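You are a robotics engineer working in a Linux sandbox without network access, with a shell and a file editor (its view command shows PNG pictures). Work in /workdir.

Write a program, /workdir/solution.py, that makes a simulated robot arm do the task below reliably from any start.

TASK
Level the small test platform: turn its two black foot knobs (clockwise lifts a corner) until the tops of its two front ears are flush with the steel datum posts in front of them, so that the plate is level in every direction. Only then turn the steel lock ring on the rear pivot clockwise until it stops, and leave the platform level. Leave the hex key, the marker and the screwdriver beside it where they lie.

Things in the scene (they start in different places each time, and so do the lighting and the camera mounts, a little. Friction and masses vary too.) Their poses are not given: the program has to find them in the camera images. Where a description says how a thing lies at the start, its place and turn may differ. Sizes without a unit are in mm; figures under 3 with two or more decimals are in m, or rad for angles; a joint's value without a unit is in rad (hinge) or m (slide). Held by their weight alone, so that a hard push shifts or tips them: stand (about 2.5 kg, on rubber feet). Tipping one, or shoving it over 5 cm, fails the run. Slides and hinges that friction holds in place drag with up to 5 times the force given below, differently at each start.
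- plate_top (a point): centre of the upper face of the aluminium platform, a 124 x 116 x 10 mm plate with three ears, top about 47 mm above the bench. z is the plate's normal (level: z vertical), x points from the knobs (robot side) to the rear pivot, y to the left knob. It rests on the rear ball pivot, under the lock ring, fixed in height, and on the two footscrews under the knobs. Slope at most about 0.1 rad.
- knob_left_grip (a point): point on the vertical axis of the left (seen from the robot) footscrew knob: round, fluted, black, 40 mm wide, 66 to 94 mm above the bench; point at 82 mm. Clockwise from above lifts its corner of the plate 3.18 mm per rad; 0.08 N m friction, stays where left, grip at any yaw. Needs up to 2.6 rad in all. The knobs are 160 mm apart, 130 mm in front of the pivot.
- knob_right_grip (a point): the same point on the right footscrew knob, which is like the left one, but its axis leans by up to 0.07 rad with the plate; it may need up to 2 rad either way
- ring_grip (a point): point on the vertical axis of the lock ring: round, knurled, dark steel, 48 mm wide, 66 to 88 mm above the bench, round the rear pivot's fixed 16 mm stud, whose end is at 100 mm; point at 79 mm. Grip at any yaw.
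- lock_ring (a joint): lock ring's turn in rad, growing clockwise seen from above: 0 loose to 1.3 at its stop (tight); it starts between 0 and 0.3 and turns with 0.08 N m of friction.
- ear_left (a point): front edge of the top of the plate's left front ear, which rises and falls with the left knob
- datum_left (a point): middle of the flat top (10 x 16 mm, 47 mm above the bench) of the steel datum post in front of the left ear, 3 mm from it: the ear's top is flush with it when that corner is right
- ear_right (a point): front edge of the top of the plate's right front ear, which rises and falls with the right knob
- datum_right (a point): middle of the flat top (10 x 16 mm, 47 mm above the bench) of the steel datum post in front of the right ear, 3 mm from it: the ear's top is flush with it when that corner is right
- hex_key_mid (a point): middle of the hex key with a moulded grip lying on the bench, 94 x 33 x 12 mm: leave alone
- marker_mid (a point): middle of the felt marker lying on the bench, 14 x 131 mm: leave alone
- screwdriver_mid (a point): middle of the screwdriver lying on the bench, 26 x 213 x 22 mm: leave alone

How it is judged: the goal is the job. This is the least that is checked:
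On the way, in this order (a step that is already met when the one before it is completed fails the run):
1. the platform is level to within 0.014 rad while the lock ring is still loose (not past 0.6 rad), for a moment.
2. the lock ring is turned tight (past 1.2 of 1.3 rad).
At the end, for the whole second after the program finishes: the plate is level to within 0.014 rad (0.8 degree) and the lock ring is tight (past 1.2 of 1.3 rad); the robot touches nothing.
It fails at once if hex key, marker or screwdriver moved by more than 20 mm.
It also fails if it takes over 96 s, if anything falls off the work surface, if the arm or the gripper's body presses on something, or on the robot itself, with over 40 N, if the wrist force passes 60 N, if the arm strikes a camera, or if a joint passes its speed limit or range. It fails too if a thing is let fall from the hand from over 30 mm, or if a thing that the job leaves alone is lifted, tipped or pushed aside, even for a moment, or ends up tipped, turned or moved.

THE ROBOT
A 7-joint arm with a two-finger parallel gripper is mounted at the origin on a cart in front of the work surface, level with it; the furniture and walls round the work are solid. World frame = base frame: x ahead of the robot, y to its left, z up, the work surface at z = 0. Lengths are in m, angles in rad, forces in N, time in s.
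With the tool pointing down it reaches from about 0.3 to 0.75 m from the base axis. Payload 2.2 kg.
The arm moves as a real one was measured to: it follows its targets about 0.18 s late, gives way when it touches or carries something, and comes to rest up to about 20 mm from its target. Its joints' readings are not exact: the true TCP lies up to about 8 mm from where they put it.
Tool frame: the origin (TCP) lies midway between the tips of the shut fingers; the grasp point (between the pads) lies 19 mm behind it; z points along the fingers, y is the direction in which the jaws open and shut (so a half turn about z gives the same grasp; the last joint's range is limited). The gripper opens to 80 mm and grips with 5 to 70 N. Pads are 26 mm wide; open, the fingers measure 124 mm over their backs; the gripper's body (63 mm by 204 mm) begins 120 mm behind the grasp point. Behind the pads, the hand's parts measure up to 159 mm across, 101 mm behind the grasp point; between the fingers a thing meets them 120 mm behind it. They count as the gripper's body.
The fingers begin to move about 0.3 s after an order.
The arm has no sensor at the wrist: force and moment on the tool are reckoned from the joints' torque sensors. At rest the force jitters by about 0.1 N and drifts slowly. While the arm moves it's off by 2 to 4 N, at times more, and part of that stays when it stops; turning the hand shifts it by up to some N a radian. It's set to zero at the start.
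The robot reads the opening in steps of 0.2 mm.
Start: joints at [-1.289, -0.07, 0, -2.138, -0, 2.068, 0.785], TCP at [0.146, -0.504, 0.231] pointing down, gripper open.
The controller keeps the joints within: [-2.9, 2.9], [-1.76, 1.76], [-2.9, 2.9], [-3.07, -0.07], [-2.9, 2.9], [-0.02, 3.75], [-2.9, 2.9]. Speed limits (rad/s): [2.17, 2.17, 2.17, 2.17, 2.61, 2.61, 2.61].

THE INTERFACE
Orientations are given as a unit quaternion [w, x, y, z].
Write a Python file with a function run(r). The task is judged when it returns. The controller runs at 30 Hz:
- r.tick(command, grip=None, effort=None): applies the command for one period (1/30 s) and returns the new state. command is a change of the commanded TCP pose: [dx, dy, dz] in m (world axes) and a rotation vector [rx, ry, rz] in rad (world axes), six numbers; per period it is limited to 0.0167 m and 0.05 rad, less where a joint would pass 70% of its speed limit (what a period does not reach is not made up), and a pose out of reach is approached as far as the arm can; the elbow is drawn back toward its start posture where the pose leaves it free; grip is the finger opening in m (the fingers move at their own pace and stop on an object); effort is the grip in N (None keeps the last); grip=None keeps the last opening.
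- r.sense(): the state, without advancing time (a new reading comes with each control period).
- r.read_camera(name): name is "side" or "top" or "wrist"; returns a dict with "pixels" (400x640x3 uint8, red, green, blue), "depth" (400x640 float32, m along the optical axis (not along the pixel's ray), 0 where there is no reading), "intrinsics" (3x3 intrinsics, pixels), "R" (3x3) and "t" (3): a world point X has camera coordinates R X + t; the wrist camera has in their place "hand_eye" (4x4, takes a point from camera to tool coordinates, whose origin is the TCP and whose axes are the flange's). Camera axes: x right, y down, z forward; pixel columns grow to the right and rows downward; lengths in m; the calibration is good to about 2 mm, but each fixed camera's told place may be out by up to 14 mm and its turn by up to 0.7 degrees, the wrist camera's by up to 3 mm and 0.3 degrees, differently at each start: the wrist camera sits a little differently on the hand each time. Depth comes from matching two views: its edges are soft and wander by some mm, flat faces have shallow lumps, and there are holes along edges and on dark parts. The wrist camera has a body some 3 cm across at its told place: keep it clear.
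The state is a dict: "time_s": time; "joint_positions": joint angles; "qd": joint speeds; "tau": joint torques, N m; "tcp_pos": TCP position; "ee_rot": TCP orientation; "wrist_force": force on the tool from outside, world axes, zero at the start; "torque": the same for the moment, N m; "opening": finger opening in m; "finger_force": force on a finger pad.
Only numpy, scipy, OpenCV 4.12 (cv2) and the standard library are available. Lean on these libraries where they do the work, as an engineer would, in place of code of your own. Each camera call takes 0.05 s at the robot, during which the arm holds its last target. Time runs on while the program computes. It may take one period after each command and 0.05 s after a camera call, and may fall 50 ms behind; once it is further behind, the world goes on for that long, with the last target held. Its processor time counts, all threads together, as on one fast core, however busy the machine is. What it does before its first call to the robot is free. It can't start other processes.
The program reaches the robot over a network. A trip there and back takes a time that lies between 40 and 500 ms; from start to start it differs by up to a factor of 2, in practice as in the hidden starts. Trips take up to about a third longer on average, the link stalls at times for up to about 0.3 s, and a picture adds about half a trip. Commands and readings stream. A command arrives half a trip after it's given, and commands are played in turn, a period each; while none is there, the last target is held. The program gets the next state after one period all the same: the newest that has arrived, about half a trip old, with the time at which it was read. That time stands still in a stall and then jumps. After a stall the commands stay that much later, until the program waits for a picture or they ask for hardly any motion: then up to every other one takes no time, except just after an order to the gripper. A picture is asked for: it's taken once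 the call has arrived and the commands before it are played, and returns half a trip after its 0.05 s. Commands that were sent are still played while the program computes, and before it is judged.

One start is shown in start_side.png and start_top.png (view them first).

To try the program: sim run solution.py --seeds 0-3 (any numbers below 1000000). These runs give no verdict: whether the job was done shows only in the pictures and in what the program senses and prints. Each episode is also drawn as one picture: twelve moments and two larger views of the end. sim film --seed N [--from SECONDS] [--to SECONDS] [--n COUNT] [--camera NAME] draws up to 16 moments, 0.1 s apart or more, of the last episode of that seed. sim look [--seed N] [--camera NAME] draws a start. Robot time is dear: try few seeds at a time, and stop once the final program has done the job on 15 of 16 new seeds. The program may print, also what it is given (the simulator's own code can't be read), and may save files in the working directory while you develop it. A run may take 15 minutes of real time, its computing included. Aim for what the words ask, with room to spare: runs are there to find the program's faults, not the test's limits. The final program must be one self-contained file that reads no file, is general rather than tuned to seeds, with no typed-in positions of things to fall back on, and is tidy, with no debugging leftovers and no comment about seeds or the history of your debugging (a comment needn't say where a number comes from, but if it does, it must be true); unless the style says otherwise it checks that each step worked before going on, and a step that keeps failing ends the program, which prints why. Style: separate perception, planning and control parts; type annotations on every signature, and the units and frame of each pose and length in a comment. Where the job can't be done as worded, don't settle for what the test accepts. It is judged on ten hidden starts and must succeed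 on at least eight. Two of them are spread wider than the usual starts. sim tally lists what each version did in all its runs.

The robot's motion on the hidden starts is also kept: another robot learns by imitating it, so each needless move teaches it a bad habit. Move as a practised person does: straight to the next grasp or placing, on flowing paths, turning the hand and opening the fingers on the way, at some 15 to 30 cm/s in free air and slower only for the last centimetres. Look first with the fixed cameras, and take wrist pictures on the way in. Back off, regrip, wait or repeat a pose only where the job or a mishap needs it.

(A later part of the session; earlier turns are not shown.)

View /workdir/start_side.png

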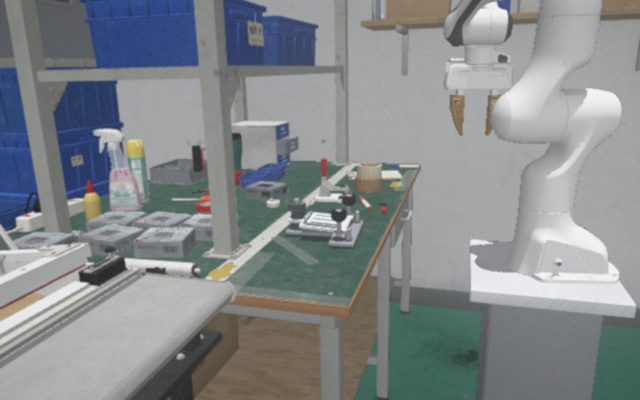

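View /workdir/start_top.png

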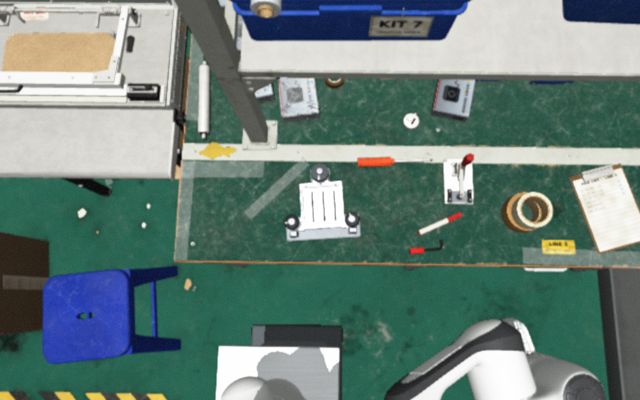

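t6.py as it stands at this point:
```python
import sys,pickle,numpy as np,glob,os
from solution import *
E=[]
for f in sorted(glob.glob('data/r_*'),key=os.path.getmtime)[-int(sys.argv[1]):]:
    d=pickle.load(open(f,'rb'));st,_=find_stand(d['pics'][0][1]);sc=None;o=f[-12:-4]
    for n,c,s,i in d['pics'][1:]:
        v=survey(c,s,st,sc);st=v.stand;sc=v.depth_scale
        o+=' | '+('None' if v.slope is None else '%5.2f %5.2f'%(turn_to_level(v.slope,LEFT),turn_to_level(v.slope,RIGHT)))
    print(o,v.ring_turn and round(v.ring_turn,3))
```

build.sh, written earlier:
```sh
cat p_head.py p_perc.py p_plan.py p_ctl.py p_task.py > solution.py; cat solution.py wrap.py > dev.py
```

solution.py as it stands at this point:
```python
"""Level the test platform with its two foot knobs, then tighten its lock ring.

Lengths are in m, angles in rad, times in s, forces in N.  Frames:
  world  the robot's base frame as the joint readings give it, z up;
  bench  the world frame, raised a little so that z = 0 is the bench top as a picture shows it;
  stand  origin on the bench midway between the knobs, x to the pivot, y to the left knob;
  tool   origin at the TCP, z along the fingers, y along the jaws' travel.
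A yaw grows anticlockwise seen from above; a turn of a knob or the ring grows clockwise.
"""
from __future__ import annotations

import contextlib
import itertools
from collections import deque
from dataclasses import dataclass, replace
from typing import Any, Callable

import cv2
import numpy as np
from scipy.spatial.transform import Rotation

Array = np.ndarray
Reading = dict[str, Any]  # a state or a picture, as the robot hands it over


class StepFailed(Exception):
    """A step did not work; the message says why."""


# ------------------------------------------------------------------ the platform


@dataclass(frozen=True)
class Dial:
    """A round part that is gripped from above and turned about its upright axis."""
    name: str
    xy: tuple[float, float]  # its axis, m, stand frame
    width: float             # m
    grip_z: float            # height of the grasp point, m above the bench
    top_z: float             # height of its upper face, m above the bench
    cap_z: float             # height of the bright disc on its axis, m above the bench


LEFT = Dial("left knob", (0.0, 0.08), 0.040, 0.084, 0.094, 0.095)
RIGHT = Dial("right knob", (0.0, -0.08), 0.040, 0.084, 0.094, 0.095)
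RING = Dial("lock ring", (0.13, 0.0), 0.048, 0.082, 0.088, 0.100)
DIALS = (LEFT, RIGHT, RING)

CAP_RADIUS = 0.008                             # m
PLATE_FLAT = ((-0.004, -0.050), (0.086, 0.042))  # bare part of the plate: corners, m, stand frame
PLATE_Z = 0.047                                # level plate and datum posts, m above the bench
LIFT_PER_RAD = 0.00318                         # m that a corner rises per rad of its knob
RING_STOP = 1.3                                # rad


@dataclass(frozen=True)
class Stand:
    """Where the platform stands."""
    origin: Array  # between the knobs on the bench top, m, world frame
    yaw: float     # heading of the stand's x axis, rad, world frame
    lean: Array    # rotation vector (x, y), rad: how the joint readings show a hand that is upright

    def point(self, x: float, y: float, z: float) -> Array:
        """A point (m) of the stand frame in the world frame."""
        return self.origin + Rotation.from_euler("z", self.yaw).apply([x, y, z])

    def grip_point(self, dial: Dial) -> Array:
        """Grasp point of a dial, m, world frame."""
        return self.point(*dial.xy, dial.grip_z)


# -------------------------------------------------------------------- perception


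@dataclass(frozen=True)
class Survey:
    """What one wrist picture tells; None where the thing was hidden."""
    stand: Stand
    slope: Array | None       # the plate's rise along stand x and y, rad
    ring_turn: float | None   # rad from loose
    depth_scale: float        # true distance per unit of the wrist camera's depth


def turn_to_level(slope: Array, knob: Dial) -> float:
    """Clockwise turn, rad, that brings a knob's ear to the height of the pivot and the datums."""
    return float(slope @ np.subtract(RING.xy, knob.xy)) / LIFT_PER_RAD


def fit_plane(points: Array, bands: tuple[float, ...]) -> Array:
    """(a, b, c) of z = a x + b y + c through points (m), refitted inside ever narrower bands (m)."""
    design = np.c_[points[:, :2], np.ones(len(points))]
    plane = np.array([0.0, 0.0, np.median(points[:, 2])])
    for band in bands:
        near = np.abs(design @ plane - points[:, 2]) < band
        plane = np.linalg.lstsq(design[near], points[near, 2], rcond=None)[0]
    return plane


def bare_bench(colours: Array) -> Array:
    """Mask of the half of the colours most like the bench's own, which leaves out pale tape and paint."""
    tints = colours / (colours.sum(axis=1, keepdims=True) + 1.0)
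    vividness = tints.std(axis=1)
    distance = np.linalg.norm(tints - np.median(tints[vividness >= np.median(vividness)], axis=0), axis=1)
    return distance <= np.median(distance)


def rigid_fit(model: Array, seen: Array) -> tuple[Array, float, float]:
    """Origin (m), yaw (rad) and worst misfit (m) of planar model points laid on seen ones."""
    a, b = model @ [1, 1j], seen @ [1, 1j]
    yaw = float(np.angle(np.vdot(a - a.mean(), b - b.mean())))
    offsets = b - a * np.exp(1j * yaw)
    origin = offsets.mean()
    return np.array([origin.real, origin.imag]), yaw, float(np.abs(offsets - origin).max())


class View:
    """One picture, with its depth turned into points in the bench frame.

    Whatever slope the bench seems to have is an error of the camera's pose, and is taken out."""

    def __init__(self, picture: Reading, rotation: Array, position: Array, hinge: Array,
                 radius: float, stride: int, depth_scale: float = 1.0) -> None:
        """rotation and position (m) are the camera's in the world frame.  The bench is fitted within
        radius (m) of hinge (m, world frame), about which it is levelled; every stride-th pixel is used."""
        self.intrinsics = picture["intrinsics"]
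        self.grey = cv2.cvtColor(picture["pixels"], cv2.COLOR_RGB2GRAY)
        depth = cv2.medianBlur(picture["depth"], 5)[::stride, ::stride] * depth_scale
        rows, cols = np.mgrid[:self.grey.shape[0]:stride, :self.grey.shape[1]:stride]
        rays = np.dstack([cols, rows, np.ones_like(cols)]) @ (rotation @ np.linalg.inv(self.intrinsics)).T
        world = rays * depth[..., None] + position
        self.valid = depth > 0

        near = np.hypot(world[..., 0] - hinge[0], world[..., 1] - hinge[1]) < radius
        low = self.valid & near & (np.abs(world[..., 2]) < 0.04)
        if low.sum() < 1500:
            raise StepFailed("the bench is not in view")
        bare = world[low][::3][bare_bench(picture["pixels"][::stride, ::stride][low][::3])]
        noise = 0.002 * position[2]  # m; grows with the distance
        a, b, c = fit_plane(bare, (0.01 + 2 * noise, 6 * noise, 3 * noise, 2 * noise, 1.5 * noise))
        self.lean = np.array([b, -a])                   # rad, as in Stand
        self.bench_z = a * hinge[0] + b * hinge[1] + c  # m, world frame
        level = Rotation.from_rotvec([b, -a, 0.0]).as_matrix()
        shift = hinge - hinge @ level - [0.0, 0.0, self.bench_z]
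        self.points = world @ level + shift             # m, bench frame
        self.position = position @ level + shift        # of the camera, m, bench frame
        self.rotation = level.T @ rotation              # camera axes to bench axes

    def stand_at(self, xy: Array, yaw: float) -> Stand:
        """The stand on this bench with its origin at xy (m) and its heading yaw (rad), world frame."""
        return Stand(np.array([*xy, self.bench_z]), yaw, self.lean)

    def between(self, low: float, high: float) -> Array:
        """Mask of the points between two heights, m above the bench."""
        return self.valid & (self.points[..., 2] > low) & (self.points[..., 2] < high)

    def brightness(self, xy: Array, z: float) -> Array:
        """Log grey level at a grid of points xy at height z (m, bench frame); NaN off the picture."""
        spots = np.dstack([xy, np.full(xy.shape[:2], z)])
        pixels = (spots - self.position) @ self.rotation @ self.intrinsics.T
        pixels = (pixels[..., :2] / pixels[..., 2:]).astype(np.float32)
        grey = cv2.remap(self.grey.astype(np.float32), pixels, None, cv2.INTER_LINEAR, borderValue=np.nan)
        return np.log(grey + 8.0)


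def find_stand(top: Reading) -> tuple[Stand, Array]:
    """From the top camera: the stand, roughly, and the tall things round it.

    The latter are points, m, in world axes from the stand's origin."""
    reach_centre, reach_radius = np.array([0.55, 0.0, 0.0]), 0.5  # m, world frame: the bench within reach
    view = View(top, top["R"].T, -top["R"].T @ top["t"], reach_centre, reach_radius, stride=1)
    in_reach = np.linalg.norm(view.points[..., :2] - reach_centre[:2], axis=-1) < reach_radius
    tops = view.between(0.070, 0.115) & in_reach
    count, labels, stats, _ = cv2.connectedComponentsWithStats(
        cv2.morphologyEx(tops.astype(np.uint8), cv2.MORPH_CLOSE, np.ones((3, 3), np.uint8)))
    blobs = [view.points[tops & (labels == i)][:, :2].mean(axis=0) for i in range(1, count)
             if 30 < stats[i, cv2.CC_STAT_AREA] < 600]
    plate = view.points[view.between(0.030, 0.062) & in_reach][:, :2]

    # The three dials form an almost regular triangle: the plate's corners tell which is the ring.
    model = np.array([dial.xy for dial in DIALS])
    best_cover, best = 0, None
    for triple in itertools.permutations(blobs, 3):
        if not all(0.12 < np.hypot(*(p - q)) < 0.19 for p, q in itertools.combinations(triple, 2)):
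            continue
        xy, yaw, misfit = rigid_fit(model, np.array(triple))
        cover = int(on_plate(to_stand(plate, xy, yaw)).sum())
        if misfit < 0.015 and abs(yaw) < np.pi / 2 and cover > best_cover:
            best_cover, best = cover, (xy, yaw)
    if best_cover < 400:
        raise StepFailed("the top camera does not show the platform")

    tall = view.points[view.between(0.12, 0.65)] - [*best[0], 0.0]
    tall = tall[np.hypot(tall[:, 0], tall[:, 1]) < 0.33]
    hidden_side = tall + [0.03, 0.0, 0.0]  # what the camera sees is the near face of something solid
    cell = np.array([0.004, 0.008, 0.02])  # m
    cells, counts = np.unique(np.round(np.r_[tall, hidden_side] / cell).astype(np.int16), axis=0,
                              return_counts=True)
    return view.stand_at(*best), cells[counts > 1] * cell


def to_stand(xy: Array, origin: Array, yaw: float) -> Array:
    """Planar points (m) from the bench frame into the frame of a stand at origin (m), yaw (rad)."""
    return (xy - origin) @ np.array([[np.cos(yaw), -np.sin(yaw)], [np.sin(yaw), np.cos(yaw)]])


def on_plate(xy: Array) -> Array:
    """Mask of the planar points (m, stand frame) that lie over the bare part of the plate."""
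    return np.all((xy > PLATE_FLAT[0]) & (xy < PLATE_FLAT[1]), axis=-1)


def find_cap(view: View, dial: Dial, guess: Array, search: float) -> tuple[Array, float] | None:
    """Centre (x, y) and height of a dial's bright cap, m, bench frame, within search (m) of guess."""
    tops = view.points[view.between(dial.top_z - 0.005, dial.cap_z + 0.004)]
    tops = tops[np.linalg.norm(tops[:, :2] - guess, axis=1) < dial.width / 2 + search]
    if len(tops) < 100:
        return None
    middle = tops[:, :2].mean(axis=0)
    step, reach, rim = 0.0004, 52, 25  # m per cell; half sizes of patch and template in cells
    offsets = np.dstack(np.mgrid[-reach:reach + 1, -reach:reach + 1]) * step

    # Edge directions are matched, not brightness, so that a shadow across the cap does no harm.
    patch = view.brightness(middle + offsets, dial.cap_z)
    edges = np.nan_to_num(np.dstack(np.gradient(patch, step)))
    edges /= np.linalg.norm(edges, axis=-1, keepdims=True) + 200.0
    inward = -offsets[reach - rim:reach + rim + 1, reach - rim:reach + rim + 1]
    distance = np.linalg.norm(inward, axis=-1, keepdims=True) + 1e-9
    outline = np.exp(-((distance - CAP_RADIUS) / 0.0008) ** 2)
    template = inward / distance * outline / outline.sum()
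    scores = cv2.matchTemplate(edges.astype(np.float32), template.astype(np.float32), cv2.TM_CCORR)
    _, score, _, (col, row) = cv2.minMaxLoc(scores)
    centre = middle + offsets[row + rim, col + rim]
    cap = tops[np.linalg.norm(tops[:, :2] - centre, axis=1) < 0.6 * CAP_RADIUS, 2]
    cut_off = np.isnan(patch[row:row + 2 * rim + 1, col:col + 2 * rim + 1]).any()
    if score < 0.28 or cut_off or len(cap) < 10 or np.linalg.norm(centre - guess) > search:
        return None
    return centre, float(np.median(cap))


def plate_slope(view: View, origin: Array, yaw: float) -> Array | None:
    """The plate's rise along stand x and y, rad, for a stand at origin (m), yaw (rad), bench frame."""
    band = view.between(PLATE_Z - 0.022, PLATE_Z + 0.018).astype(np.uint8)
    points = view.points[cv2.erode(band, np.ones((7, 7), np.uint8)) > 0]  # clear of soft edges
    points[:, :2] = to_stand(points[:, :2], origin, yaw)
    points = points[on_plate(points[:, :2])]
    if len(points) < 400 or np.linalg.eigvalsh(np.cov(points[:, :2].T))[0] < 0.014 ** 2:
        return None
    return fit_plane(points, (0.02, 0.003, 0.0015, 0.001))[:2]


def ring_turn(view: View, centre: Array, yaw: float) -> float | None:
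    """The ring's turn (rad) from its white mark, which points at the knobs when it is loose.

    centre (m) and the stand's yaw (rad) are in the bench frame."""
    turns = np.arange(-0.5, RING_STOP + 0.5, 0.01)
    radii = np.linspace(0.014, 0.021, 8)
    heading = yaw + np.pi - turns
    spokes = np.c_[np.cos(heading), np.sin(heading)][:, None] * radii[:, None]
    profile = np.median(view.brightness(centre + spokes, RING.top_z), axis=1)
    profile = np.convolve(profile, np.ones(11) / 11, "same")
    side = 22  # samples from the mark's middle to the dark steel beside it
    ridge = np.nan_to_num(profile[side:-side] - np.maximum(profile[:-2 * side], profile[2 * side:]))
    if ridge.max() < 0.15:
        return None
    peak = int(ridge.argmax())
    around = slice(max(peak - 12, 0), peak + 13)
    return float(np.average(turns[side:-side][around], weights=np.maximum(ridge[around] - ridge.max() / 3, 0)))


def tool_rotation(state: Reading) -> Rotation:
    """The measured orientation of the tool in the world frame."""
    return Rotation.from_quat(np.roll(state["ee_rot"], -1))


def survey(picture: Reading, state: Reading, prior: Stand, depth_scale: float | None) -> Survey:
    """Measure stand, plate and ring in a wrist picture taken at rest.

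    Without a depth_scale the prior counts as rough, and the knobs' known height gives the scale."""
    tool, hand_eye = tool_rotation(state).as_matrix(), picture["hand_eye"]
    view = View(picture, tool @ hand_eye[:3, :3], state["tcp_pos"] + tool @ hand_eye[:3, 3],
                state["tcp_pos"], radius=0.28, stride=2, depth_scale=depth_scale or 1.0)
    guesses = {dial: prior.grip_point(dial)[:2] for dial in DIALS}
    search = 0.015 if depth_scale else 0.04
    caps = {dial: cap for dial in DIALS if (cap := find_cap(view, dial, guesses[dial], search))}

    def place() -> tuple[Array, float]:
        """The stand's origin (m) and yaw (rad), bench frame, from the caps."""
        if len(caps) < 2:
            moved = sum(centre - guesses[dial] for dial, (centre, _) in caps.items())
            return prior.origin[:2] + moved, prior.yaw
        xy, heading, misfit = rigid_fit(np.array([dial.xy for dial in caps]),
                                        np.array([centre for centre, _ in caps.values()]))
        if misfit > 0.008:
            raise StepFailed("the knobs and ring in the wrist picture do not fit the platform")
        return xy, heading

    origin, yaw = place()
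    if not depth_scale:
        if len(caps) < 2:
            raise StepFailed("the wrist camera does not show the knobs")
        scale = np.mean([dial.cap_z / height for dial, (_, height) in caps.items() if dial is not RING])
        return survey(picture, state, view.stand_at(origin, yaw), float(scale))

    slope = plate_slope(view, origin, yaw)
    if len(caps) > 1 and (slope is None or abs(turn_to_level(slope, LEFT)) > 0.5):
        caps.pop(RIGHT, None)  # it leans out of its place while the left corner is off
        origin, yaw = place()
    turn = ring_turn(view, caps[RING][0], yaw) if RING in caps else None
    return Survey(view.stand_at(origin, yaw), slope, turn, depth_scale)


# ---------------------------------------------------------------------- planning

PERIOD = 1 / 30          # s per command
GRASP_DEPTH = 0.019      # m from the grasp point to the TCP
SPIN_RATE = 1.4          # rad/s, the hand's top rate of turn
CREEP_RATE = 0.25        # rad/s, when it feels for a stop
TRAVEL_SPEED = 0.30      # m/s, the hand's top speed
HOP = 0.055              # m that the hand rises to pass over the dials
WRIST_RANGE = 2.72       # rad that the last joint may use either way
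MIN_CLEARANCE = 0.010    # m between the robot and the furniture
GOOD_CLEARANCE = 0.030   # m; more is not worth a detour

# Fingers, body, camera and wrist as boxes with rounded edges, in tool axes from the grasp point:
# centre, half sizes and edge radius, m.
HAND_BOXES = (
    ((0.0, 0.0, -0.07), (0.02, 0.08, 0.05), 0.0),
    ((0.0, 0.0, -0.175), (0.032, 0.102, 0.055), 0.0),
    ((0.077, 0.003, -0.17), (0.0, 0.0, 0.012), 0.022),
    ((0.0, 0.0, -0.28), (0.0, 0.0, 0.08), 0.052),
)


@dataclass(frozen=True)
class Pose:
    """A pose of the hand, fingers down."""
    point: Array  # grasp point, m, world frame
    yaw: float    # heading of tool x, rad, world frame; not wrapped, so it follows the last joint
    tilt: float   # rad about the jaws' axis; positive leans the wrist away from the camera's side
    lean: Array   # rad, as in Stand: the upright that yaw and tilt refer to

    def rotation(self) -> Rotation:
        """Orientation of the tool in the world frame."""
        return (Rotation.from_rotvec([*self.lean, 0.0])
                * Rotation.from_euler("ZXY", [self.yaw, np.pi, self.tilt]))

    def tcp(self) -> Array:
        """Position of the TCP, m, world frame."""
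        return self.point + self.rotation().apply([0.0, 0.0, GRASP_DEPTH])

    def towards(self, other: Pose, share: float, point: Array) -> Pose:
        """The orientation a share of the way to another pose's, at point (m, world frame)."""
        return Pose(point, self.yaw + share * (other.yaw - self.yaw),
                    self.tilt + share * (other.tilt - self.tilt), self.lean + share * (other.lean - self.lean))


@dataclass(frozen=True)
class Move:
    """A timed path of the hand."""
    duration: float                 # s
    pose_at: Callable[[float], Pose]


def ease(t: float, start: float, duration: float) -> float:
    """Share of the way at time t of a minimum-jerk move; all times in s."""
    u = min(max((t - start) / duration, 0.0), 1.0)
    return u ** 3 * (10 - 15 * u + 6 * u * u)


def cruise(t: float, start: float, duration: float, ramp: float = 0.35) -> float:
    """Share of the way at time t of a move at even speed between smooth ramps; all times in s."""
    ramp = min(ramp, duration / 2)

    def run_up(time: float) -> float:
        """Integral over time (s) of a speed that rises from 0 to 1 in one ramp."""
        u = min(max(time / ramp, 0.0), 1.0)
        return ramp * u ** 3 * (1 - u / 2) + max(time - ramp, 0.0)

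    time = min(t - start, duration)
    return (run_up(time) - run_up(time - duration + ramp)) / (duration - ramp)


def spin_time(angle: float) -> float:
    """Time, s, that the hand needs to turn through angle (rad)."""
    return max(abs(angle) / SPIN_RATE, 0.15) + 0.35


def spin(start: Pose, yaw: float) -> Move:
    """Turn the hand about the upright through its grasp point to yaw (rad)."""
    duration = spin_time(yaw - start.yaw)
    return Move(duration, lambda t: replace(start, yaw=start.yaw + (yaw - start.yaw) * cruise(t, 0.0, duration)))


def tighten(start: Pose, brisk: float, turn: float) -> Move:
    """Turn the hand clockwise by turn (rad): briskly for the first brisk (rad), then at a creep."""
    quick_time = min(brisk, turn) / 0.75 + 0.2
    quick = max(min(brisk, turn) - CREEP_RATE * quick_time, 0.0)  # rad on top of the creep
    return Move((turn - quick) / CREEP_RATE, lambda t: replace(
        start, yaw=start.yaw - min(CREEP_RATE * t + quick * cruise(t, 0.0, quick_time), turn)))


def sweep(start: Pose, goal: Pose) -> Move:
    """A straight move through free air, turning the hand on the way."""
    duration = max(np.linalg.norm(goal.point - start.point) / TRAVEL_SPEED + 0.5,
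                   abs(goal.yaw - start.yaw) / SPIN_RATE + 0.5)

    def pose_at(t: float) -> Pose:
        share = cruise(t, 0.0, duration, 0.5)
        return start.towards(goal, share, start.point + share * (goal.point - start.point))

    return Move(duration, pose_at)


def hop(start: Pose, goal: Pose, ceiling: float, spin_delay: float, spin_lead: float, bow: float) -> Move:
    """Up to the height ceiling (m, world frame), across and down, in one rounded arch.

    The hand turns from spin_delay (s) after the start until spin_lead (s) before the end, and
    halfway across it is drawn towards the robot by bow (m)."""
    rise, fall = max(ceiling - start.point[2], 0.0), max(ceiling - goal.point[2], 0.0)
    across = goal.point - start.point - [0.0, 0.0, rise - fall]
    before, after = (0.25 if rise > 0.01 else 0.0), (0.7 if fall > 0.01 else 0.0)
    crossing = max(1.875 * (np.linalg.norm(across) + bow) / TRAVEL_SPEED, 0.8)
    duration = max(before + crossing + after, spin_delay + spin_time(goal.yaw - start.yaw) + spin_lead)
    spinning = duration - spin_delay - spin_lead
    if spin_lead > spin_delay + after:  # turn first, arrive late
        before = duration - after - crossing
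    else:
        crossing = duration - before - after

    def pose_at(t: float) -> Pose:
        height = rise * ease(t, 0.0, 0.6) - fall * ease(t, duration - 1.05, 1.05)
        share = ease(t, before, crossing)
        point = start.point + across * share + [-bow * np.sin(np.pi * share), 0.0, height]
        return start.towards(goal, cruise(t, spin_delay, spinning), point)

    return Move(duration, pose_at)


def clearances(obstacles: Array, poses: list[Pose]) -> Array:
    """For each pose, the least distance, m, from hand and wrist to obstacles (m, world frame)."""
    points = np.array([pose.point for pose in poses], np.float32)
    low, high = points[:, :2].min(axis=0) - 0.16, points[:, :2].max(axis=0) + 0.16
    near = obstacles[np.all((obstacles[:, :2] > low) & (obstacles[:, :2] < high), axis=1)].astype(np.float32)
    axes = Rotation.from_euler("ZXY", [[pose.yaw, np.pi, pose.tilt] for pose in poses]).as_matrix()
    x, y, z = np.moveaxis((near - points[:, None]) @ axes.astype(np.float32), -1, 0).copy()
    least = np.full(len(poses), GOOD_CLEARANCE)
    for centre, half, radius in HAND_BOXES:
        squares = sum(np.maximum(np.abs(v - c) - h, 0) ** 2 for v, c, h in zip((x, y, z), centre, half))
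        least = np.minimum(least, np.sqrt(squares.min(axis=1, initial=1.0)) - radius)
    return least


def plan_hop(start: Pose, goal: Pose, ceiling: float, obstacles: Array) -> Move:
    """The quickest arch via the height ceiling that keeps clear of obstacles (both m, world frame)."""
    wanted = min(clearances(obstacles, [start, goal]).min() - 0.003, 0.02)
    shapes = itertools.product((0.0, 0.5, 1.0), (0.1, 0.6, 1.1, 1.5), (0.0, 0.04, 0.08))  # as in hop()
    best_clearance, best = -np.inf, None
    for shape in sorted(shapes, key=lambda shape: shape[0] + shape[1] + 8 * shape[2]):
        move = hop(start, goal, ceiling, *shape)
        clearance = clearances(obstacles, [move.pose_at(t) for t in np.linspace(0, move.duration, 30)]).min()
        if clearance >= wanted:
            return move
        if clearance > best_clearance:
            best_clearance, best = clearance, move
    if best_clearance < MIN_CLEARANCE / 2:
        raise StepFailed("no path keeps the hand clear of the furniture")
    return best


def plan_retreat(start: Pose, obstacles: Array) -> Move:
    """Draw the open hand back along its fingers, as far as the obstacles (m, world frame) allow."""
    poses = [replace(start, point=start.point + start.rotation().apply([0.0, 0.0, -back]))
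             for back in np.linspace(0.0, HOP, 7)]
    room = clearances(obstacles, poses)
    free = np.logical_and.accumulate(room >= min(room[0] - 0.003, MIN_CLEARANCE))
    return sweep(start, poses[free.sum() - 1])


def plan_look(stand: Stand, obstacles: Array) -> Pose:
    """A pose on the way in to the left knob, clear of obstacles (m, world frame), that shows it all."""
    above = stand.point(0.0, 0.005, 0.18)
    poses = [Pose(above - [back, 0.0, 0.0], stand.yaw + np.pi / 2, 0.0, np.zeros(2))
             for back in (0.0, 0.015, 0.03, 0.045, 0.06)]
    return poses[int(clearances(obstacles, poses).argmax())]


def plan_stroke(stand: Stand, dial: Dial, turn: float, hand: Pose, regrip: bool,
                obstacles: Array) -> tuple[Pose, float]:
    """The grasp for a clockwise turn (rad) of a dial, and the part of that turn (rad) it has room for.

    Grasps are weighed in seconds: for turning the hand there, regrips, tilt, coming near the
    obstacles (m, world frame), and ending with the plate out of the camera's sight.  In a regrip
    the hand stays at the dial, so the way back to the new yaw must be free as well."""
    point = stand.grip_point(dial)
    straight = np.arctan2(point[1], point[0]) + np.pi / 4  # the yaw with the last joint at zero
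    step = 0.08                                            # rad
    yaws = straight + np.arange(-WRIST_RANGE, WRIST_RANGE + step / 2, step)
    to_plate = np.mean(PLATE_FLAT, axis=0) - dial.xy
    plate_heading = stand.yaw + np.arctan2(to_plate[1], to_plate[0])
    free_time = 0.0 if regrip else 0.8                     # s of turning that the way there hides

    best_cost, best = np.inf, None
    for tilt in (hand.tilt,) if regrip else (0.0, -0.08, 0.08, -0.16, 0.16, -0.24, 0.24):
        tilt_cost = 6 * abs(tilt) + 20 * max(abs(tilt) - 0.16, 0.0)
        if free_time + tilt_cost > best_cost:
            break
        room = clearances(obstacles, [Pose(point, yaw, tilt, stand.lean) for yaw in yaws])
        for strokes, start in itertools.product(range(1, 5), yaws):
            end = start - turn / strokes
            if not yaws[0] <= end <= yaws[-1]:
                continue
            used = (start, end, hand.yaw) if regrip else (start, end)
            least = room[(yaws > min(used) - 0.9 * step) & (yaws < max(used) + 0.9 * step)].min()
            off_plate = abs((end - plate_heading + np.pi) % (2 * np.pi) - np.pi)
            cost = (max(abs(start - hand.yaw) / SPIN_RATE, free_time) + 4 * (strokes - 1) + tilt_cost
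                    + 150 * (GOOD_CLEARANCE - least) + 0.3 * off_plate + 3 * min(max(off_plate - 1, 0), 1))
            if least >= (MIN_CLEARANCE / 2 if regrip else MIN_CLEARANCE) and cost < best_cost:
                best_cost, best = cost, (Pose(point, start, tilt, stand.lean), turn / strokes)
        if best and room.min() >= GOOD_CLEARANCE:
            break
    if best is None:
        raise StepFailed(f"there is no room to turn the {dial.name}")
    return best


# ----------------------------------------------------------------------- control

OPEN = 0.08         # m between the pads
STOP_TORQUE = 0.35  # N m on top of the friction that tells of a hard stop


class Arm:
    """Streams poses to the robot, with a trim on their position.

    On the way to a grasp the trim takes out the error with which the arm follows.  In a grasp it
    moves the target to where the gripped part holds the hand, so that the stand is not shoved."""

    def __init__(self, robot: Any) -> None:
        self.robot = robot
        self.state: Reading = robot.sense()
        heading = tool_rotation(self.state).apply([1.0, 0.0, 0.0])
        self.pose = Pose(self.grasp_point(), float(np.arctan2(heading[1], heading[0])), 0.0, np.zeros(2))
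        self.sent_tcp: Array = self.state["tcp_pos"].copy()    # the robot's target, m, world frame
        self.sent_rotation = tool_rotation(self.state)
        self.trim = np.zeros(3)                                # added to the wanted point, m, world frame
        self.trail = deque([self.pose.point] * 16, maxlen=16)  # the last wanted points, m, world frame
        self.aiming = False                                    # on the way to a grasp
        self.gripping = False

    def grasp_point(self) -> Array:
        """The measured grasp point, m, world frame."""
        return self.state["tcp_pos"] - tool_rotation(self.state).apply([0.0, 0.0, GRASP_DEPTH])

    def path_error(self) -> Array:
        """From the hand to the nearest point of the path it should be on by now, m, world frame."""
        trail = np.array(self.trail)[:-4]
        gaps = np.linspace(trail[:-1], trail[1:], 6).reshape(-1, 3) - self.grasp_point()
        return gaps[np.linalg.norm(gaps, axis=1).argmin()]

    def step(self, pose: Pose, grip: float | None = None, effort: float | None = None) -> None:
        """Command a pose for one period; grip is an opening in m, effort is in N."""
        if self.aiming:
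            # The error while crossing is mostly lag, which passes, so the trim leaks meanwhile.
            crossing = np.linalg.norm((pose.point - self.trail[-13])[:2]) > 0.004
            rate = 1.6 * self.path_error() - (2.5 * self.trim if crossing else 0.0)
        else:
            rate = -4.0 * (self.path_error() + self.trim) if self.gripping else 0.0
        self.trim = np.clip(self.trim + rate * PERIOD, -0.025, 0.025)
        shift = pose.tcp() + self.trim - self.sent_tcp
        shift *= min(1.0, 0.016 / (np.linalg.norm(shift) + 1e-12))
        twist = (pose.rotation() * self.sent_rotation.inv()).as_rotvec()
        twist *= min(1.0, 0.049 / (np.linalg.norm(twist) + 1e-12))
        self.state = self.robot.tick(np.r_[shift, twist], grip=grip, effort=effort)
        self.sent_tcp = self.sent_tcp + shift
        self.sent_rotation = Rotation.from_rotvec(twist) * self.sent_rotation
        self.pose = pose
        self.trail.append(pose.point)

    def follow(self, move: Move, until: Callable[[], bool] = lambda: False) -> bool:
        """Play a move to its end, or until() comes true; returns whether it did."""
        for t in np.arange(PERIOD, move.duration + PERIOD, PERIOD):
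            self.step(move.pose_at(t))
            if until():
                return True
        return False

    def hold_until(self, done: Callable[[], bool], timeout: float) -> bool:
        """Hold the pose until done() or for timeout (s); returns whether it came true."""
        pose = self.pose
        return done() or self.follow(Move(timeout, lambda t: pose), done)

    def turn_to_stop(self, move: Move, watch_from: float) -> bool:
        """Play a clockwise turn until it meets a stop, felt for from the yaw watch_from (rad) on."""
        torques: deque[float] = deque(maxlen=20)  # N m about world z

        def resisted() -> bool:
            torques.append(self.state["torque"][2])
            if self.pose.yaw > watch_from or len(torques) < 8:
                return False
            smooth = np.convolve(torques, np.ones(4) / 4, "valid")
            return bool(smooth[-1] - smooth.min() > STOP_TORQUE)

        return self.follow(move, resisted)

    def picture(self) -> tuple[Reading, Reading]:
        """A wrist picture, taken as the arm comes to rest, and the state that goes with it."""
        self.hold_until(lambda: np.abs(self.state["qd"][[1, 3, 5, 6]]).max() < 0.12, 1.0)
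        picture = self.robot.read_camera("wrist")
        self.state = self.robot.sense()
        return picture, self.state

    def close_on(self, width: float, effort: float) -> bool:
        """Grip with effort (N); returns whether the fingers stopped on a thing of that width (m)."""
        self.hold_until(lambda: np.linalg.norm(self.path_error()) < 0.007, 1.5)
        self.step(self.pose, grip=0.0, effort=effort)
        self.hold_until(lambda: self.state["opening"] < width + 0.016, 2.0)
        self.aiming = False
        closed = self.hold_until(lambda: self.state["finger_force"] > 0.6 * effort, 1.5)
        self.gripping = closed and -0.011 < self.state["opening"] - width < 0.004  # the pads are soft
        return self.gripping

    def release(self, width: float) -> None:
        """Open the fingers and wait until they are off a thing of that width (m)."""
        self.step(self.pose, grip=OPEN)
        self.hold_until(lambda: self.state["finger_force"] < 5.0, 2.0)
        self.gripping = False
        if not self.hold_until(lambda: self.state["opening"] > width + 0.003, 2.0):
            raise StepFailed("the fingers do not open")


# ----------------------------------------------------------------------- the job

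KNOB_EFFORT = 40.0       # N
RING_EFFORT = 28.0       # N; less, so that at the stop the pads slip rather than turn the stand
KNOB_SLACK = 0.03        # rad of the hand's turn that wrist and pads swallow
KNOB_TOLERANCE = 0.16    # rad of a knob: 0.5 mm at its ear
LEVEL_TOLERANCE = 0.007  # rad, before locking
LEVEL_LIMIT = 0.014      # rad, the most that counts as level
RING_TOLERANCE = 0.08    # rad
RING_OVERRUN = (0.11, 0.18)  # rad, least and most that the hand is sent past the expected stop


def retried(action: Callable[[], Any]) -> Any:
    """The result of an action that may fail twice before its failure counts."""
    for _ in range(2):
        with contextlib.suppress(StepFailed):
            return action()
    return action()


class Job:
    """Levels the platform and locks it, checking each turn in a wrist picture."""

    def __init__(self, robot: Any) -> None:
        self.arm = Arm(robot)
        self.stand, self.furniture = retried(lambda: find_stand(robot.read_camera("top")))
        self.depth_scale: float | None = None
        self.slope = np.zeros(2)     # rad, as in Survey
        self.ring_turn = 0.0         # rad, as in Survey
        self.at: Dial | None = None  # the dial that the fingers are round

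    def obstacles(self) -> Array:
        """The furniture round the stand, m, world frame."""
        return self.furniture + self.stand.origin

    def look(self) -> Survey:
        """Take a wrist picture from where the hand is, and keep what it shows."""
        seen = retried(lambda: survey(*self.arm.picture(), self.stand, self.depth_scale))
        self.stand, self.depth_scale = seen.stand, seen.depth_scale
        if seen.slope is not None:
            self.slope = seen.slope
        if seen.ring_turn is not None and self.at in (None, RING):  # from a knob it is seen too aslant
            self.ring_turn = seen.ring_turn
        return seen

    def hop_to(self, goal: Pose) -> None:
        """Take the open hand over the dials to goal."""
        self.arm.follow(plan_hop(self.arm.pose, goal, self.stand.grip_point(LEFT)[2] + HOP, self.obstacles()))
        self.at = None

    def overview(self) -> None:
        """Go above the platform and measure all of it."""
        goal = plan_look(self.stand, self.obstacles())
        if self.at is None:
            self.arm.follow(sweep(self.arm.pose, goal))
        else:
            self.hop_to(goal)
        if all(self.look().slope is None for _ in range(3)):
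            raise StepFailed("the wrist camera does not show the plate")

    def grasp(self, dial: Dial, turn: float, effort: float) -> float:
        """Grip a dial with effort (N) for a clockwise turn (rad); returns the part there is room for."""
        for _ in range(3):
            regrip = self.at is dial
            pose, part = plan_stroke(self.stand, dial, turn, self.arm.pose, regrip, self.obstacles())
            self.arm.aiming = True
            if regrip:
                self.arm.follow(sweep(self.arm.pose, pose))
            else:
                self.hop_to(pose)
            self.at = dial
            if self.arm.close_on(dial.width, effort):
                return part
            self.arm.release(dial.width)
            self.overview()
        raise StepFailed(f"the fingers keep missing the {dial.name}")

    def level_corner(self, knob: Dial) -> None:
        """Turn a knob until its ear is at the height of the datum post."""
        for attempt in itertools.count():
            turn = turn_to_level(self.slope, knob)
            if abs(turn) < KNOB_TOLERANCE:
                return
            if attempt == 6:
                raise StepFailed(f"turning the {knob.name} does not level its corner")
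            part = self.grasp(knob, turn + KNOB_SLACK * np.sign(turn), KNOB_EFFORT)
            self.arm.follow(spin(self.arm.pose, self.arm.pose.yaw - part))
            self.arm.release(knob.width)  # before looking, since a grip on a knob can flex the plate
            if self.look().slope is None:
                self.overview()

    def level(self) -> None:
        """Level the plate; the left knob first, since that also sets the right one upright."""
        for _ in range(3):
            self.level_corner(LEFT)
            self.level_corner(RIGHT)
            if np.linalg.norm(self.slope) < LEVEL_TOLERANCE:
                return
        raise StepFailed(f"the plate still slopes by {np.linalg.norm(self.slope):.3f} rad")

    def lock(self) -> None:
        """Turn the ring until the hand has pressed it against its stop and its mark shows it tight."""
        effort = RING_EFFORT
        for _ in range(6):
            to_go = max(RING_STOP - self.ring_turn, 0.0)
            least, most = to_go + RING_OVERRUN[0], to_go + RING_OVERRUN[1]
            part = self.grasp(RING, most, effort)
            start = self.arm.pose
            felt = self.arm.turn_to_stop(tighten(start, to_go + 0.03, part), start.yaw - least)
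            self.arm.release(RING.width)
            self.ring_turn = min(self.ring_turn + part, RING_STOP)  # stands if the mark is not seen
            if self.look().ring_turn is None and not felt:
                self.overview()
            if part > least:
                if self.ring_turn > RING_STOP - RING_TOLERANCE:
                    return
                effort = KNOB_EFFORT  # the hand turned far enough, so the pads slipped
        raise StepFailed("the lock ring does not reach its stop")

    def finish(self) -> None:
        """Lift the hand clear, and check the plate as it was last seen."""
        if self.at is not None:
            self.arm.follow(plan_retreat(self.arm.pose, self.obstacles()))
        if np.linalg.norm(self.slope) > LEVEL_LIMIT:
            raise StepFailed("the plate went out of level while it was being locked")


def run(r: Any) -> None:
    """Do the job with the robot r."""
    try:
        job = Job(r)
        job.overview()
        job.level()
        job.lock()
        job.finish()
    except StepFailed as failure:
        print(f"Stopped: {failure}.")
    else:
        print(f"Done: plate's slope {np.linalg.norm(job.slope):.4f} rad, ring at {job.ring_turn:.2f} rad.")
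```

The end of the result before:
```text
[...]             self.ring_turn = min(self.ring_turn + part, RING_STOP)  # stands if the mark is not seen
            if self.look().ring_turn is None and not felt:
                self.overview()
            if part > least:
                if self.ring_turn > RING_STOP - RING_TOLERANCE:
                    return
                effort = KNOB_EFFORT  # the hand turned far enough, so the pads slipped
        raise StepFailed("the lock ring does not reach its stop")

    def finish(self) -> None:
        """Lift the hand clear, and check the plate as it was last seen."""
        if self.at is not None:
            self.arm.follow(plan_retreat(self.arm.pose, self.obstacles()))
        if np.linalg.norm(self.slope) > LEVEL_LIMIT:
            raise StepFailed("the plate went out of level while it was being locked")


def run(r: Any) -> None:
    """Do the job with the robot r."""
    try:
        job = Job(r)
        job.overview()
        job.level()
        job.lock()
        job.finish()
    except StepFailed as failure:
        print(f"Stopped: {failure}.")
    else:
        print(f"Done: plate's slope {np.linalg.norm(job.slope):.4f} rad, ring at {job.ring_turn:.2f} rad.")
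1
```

```bash
cd /workdir; cat > t8.py <<'E'
import sys,pickle,numpy as np,glob,os,solution as S
from solution import *
np.set_printoptions(precision=3,suppress=True,linewidth=200)
OV=S.View.__init__
def vi(self,*a,**k): OV(self,*a,**k);S.lastview=self
S.View.__init__=vi
for f in sorted(glob.glob('data/r_*'),key=os.path.getmtime)[-int(sys.argv[1]):]:
    d=pickle.load(open(f,'rb'));L=d['log'];ff=np.array([l[0]['finger_force'] for l in L])>3
    on=np.flatnonzero(ff[1:]&~ff[:-1])-3;q=np.array([l[0]['joint_positions'] for l in L])
    e=[(tool_rotation(L[i][0])*Pose(L[i][3],L[i][4],L[i][5],L[i][6]).rotation().inv()).as_rotvec()[2] for i in on]
    o=''
    st,_=find_stand(d['pics'][0][1]);sc=None
    for n,c,s,i in d['pics'][1:]:
        v=survey(c,s,st,sc);st=v.stand;sc=v.depth_scale;V=S.lastview;xy=to_stand(V.points[...,:2],st.origin[:2],st.yaw);z=V.points[...,2]
        if v.slope is None: continue
        k=on_plate(xy)&V.between(.03,.06);z0=np.median((z-xy@v.slope)[k])
        for nm,y in(('L',.08),('R',-.08)):
            k=V.between(.04,.055)&(abs(xy[...,0]+.026)<.0025)&(abs(xy[...,1]-y)<.005)
            if k.sum()>=12 and np.linalg.norm(v.slope)<.01:o+=' %s ear-datum %.1f mm (n%d)'%(nm,(z0+v.slope@[-.018,y]-np.median(z[k]))*1e3,k.sum())
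    print(f[-12:-4],'yaw err',np.array(e),'q7',q[:,6].min().round(2),q[:,6].max().round(2),o)
E
python3 t8.py 8
```

```text
053aaf89 yaw err [-0.021 -0.019 -0.026  0.016] q7 -1.49 2.56  L ear-datum 0.4 mm (n18)
059ac6b6 yaw err [-0.022 -0.021 -0.014 -0.022] q7 -2.44 2.64  L ear-datum 0.5 mm (n25) R ear-datum 0.0 mm (n40) R ear-datum -0.0 mm (n39)
05679456 yaw err [-0.021 -0.02  -0.016 -0.022] q7 -2.24 2.66  L ear-datum 0.2 mm (n22) R ear-datum 0.0 mm (n17)
055c1c8e yaw err [-0.024 -0.013  0.022  0.022] q7 -0.74 2.57  L ear-datum -0.1 mm (n29)
0571816b yaw err [-0.022 -0.026  0.015] q7 -1.67 2.57  L ear-datum 0.6 mm (n22) L ear-datum 1.3 mm (n15)
05931a53 yaw err [-0.025 -0.025 -0.026  0.014] q7 -2.18 2.6  L ear-datum 0.0 mm (n22) L ear-datum 0.1 mm (n22)
053db399 yaw err [-0.024 -0.024 -0.022  0.013] q7 -2.68 2.55  L ear-datum -0.1 mm (n17)
050bce0c yaw err [-0.023 -0.023 -0.013 -0.025  0.012 -0.023 -0.023] q7 -2.56 2.38  R ear-datum -1.4 mm (n34) L ear-datum 0.4 mm (n15) R ear-datum -0.0 mm (n13) R ear-datum 0.7 mm (n27) R ear-datum 0.1 mm (n15) L ear-datum 0.5 mm (n24)
```

```bash
cd /workdir; python3 - <<'E'
s=open('p_head.py').read()
i=s.index('CAP_RADIUS');j=s.index('@dataclass(frozen=True)\nclass Stand')
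s=s[:i]+'''CAP_RADIUS = 0.008                               # m
PLATE_FLAT = ((-0.004, -0.050), (0.086, 0.042))  # bare part of the plate: corners, m, stand frame
PLATE_Z = 0.047                                  # level plate and datum posts, m above the bench
LIFT_PER_RAD = 0.00318                           # m that a corner rises per rad of its knob
RING_START = 0.15                                # rad, the middle of the range in which the ring starts
RING_STOP = 1.3                                  # rad


'''+s[j:]
open('p_head.py','w').write(s)

s=open('p_perc.py').read()
i=s.index('def to_stand');j=s.index('def find_cap');blk=s[i:j];s=s[:i]+s[j:]
s=s.replace('class View:',blk+'class View:')
s=s.replace("keepdims=True) + 200.0\n","keepdims=True) + 200.0  # per m; faint edges count for less\n")
s=s.replace("""    return float(np.average(turns[side:-side][around], weights=np.maximum(ridge[around] - ridge.max() / 3, 0)))""","""    weights = np.maximum(ridge[around] - ridge.max() / 3, 0)
    return float(np.average(turns[side:-side][around], weights=weights))""")
s=s.replace("""    reach_centre, reach_radius = np.array([0.55, 0.0, 0.0]), 0.5  # m, world frame: the bench within reach""","""    reach_centre, reach_radius = np.array([0.55, 0.0, 0.0]), 0.5  # m, world frame: the arm's work area""")
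s=s.replace("depth_scale: float        # true distance","depth_scale: float        # true distance")
open('p_perc.py','w').write(s)

s=open('p_plan.py').read()
s=s.replace("""    return Move(duration, lambda t: replace(start, yaw=start.yaw + (yaw - start.yaw) * cruise(t, 0.0, duration)))""","""    goal = replace(start, yaw=yaw)
    return Move(duration, lambda t: start.towards(goal, cruise(t, 0.0, duration), start.point))""")
open('p_plan.py','w').write(s)

s=open('p_task.py').read()
i=s.index('KNOB_EFFORT');j=s.index('def retried')
s=s[:i]+'''KNOB_EFFORT = 40.0           # N
RING_EFFORT = 28.0           # N
FIRM_EFFORT = 55.0           # N, after a slip
KNOB_SLACK = 0.03            # rad of the hand's turn that wrist and pads swallow
KNOB_TOLERANCE = 0.16        # rad of a knob: 0.5 mm at its ear
LEVEL_TOLERANCE = 0.007      # rad, before locking
LEVEL_LIMIT = 0.014          # rad, the most that counts as level
RING_TOLERANCE = 0.08        # rad
RING_OVERRUN = (0.11, 0.18)  # rad, least and most that the hand is sent past the expected stop


'''+s[j:]
s=s.replace("effort = KNOB_EFFORT  # the hand","effort = FIRM_EFFORT  # the hand")
s=s.replace("self.ring_turn = 0.0         #","self.ring_turn = RING_START  #")
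s=s.replace('''"""Go above the platform and measure all of it."""''','''"""Go above the platform and measure all of it afresh."""''')
s=s.replace("        if all(self.look()","        self.depth_scale = None\n        if all(self.look()")
s=s.replace("# stands if the mark is not seen","# kept if the mark is not seen")
s=s.replace('''        self.depth_scale: float | None = None
        self.slope = np.zeros(2)     # rad, as in Survey
        self.ring_turn = RING_START  # rad, as in Survey
        self.at: Dial | None = None  # the dial''','''        self.depth_scale: float | None = None  # as in Survey
        self.slope = np.zeros(2)               # rad, as in Survey
        self.ring_turn = RING_START            # rad, as in Survey
        self.at: Dial | None = None            # the dial''')
open('p_task.py','w').write(s)
E
sh build.sh; sed -n 288,480p solution.py; python3 t6.py 3; sim run solution.py --seeds 1000-1003
```

```text
        """The stand's origin (m) and yaw (rad), bench frame, from the caps."""
        if len(caps) < 2:
            moved = sum(centre - guesses[dial] for dial, (centre, _) in caps.items())
            return prior.origin[:2] + moved, prior.yaw
        xy, heading, misfit = rigid_fit(np.array([dial.xy for dial in caps]),
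                                        np.array([centre for centre, _ in caps.values()]))
        if misfit > 0.008:
            raise StepFailed("the knobs and ring in the wrist picture do not fit the platform")
        return xy, heading

    origin, yaw = place()
    if not depth_scale:
        if len(caps) < 2:
            raise StepFailed("the wrist camera does not show the knobs")
        scale = np.mean([dial.cap_z / height for dial, (_, height) in caps.items() if dial is not RING])
        return survey(picture, state, view.stand_at(origin, yaw), float(scale))

    slope = plate_slope(view, origin, yaw)
    if len(caps) > 1 and (slope is None or abs(turn_to_level(slope, LEFT)) > 0.5):
        caps.pop(RIGHT, None)  # it leans out of its place while the left corner is off
        origin, yaw = place()
    turn = ring_turn(view, caps[RING][0], yaw) if RING in caps else None
    return Survey(view.stand_at(origin, yaw), slope, turn, depth_scale)


# ---------------------------------------------------------------------- planning

PERIOD = 1 / 30          # s per command
GRASP_DEPTH = 0.019      # m from the grasp point to the TCP
SPIN_RATE = 1.4          # rad/s, the hand's top rate of turn
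CREEP_RATE = 0.25        # rad/s, when it feels for a stop
TRAVEL_SPEED = 0.30      # m/s, the hand's top speed
HOP = 0.055              # m that the hand rises to pass over the dials
WRIST_RANGE = 2.72       # rad that the last joint may use either way
MIN_CLEARANCE = 0.010    # m between the robot and the furniture
GOOD_CLEARANCE = 0.030   # m; more is not worth a detour

# Fingers, body, camera and wrist as boxes with rounded edges, in tool axes from the grasp point:
# centre, half sizes and edge radius, m.
HAND_BOXES = (
    ((0.0, 0.0, -0.07), (0.02, 0.08, 0.05), 0.0),
    ((0.0, 0.0, -0.175), (0.032, 0.102, 0.055), 0.0),
    ((0.077, 0.003, -0.17), (0.0, 0.0, 0.012), 0.022),
    ((0.0, 0.0, -0.28), (0.0, 0.0, 0.08), 0.052),
)


@dataclass(frozen=True)
class Pose:
    """A pose of the hand, fingers down."""
    point: Array  # grasp point, m, world frame
    yaw: float    # heading of tool x, rad, world frame; not wrapped, so it follows the last joint
    tilt: float   # rad about the jaws' axis; positive leans the wrist away from the camera's side
    lean: Array   # rad, as in Stand: the upright that yaw and tilt refer to

    def rotation(self) -> Rotation:
        """Orientation of the tool in the world frame."""
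        return (Rotation.from_rotvec([*self.lean, 0.0])
                * Rotation.from_euler("ZXY", [self.yaw, np.pi, self.tilt]))

    def tcp(self) -> Array:
        """Position of the TCP, m, world frame."""
        return self.point + self.rotation().apply([0.0, 0.0, GRASP_DEPTH])

    def towards(self, other: Pose, share: float, point: Array) -> Pose:
        """The orientation a share of the way to another pose's, at point (m, world frame)."""
        return Pose(point, self.yaw + share * (other.yaw - self.yaw),
                    self.tilt + share * (other.tilt - self.tilt), self.lean + share * (other.lean - self.lean))


@dataclass(frozen=True)
class Move:
    """A timed path of the hand."""
    duration: float                 # s
    pose_at: Callable[[float], Pose]


def ease(t: float, start: float, duration: float) -> float:
    """Share of the way at time t of a minimum-jerk move; all times in s."""
    u = min(max((t - start) / duration, 0.0), 1.0)
    return u ** 3 * (10 - 15 * u + 6 * u * u)


def cruise(t: float, start: float, duration: float, ramp: float = 0.35) -> float:
    """Share of the way at time t of a move at even speed between smooth ramps; all times in s."""
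    ramp = min(ramp, duration / 2)

    def run_up(time: float) -> float:
        """Integral over time (s) of a speed that rises from 0 to 1 in one ramp."""
        u = min(max(time / ramp, 0.0), 1.0)
        return ramp * u ** 3 * (1 - u / 2) + max(time - ramp, 0.0)

    time = min(t - start, duration)
    return (run_up(time) - run_up(time - duration + ramp)) / (duration - ramp)


def spin_time(angle: float) -> float:
    """Time, s, that the hand needs to turn through angle (rad)."""
    return max(abs(angle) / SPIN_RATE, 0.15) + 0.35


def spin(start: Pose, yaw: float) -> Move:
    """Turn the hand about the upright through its grasp point to yaw (rad)."""
    duration = spin_time(yaw - start.yaw)
    goal = replace(start, yaw=yaw)
    return Move(duration, lambda t: start.towards(goal, cruise(t, 0.0, duration), start.point))


def tighten(start: Pose, brisk: float, turn: float) -> Move:
    """Turn the hand clockwise by turn (rad): briskly for the first brisk (rad), then at a creep."""
    quick_time = min(brisk, turn) / 0.75 + 0.2
    quick = max(min(brisk, turn) - CREEP_RATE * quick_time, 0.0)  # rad on top of the creep
    return Move((turn - quick) / CREEP_RATE, lambda t: replace(
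        start, yaw=start.yaw - min(CREEP_RATE * t + quick * cruise(t, 0.0, quick_time), turn)))


def sweep(start: Pose, goal: Pose) -> Move:
    """A straight move through free air, turning the hand on the way."""
    duration = max(np.linalg.norm(goal.point - start.point) / TRAVEL_SPEED + 0.5,
                   abs(goal.yaw - start.yaw) / SPIN_RATE + 0.5)

    def pose_at(t: float) -> Pose:
        share = cruise(t, 0.0, duration, 0.5)
        return start.towards(goal, share, start.point + share * (goal.point - start.point))

    return Move(duration, pose_at)


def hop(start: Pose, goal: Pose, ceiling: float, spin_delay: float, spin_lead: float, bow: float) -> Move:
    """Up to the height ceiling (m, world frame), across and down, in one rounded arch.

    The hand turns from spin_delay (s) after the start until spin_lead (s) before the end, and
    halfway across it is drawn towards the robot by bow (m)."""
    rise, fall = max(ceiling - start.point[2], 0.0), max(ceiling - goal.point[2], 0.0)
    across = goal.point - start.point - [0.0, 0.0, rise - fall]
    before, after = (0.25 if rise > 0.01 else 0.0), (0.7 if fall > 0.01 else 0.0)
    crossing = max(1.875 * (np.linalg.norm(across) + bow) / TRAVEL_SPEED, 0.8)
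    duration = max(before + crossing + after, spin_delay + spin_time(goal.yaw - start.yaw) + spin_lead)
    spinning = duration - spin_delay - spin_lead
    if spin_lead > spin_delay + after:  # turn first, arrive late
        before = duration - after - crossing
    else:
        crossing = duration - before - after

    def pose_at(t: float) -> Pose:
        height = rise * ease(t, 0.0, 0.6) - fall * ease(t, duration - 1.05, 1.05)
        share = ease(t, before, crossing)
        point = start.point + across * share + [-bow * np.sin(np.pi * share), 0.0, height]
        return start.towards(goal, cruise(t, spin_delay, spinning), point)

    return Move(duration, pose_at)


def clearances(obstacles: Array, poses: list[Pose]) -> Array:
    """For each pose, the least distance, m, from hand and wrist to obstacles (m, world frame)."""
    points = np.array([pose.point for pose in poses], np.float32)
    low, high = points[:, :2].min(axis=0) - 0.16, points[:, :2].max(axis=0) + 0.16
    near = obstacles[np.all((obstacles[:, :2] > low) & (obstacles[:, :2] < high), axis=1)].astype(np.float32)
    axes = Rotation.from_euler("ZXY", [[pose.yaw, np.pi, pose.tilt] for pose in poses]).as_matrix()
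    x, y, z = np.moveaxis((near - points[:, None]) @ axes.astype(np.float32), -1, 0).copy()
    least = np.full(len(poses), GOOD_CLEARANCE)
    for centre, half, radius in HAND_BOXES:
        squares = sum(np.maximum(np.abs(v - c) - h, 0) ** 2 for v, c, h in zip((x, y, z), centre, half))
        least = np.minimum(least, np.sqrt(squares.min(axis=1, initial=1.0)) - radius)
    return least


def plan_hop(start: Pose, goal: Pose, ceiling: float, obstacles: Array) -> Move:
    """The quickest arch via the height ceiling that keeps clear of obstacles (both m, world frame)."""
    wanted = min(clearances(obstacles, [start, goal]).min() - 0.003, 0.02)
    shapes = itertools.product((0.0, 0.5, 1.0), (0.1, 0.6, 1.1, 1.5), (0.0, 0.04, 0.08))  # as in hop()
    best_clearance, best = -np.inf, None
    for shape in sorted(shapes, key=lambda shape: shape[0] + shape[1] + 8 * shape[2]):
        move = hop(start, goal, ceiling, *shape)
        clearance = clearances(obstacles, [move.pose_at(t) for t in np.linspace(0, move.duration, 30)]).min()
        if clearance >= wanted:
            return move
        if clearance > best_clearance:
            best_clearance, best = clearance, move
    if best_clearance < MIN_CLEARANCE / 2:
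        raise StepFailed("no path keeps the hand clear of the furniture")
    return best


def plan_retreat(start: Pose, obstacles: Array) -> Move:
    """Draw the open hand back along its fingers, as far as the obstacles (m, world frame) allow."""
    poses = [replace(start, point=start.point + start.rotation().apply([0.0, 0.0, -back]))
             for back in np.linspace(0.0, HOP, 7)]
    room = clearances(obstacles, poses)
    free = np.logical_and.accumulate(room >= min(room[0] - 0.003, MIN_CLEARANCE))
    return sweep(start, poses[free.sum() - 1])


05931a53 |  3.96  0.48 | -0.04  0.44 |  0.01 -0.00 | -0.05 -0.04 1.333
053db399 |  3.88  3.52 |  0.02  3.55 |  0.03  0.03 |  0.01 -0.02 1.319
050bce0c |  3.70  0.51 | -0.09  0.38 |  0.00  0.41 | -0.08 -1.47 | -0.12 -0.10 | -0.09 -0.06 | -0.11 -0.10 None
seed 1000: ran (24.93 s)
  peaks (forces smoothed over 0.04 s; joint_speed as a share of its limit): {'wrist_N': 7.68, 'joint_speed': 0.62}
  printed:
    Done: plate's slope 0.0012 rad, ring at 1.32 rad.
seed 1001: ran (28.32 s)
  peaks (forces smoothed over 0.04 s; joint_speed as a share of its limit): {'wrist_N': 6.78, 'joint_speed': 0.61}
  printed:
    Done: plate's slope 0.0006 rad, ring at 1.33 rad.
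seed 1002: ran (22.66 s)
  peaks (forces smoothed over 0.04 s; joint_speed as a share of its limit): {'wrist_N': 7.02, 'joint_speed': 0.67}
  printed:
    Done: plate's slope 0.0012 rad, ring at 1.33 rad.
seed 1003: ran (21.77 s)
  peaks (forces smoothed over 0.04 s; joint_speed as a share of its limit): {'wrist_N': 6.01, 'joint_speed': 0.71}
  printed:
    Done: plate's slope 0.0007 rad, ring at 1.30 rad.
seed 1000 drawn, picture: /workdir/pics/film_53_1000.png
seed 1001 drawn, picture: /workdir/pics/film_53_1001.png
seed 1002 drawn, picture: /workdir/pics/film_53_1002.png
seed 1003 drawn, picture: /workdir/pics/film_53_1003.png
4 run
```

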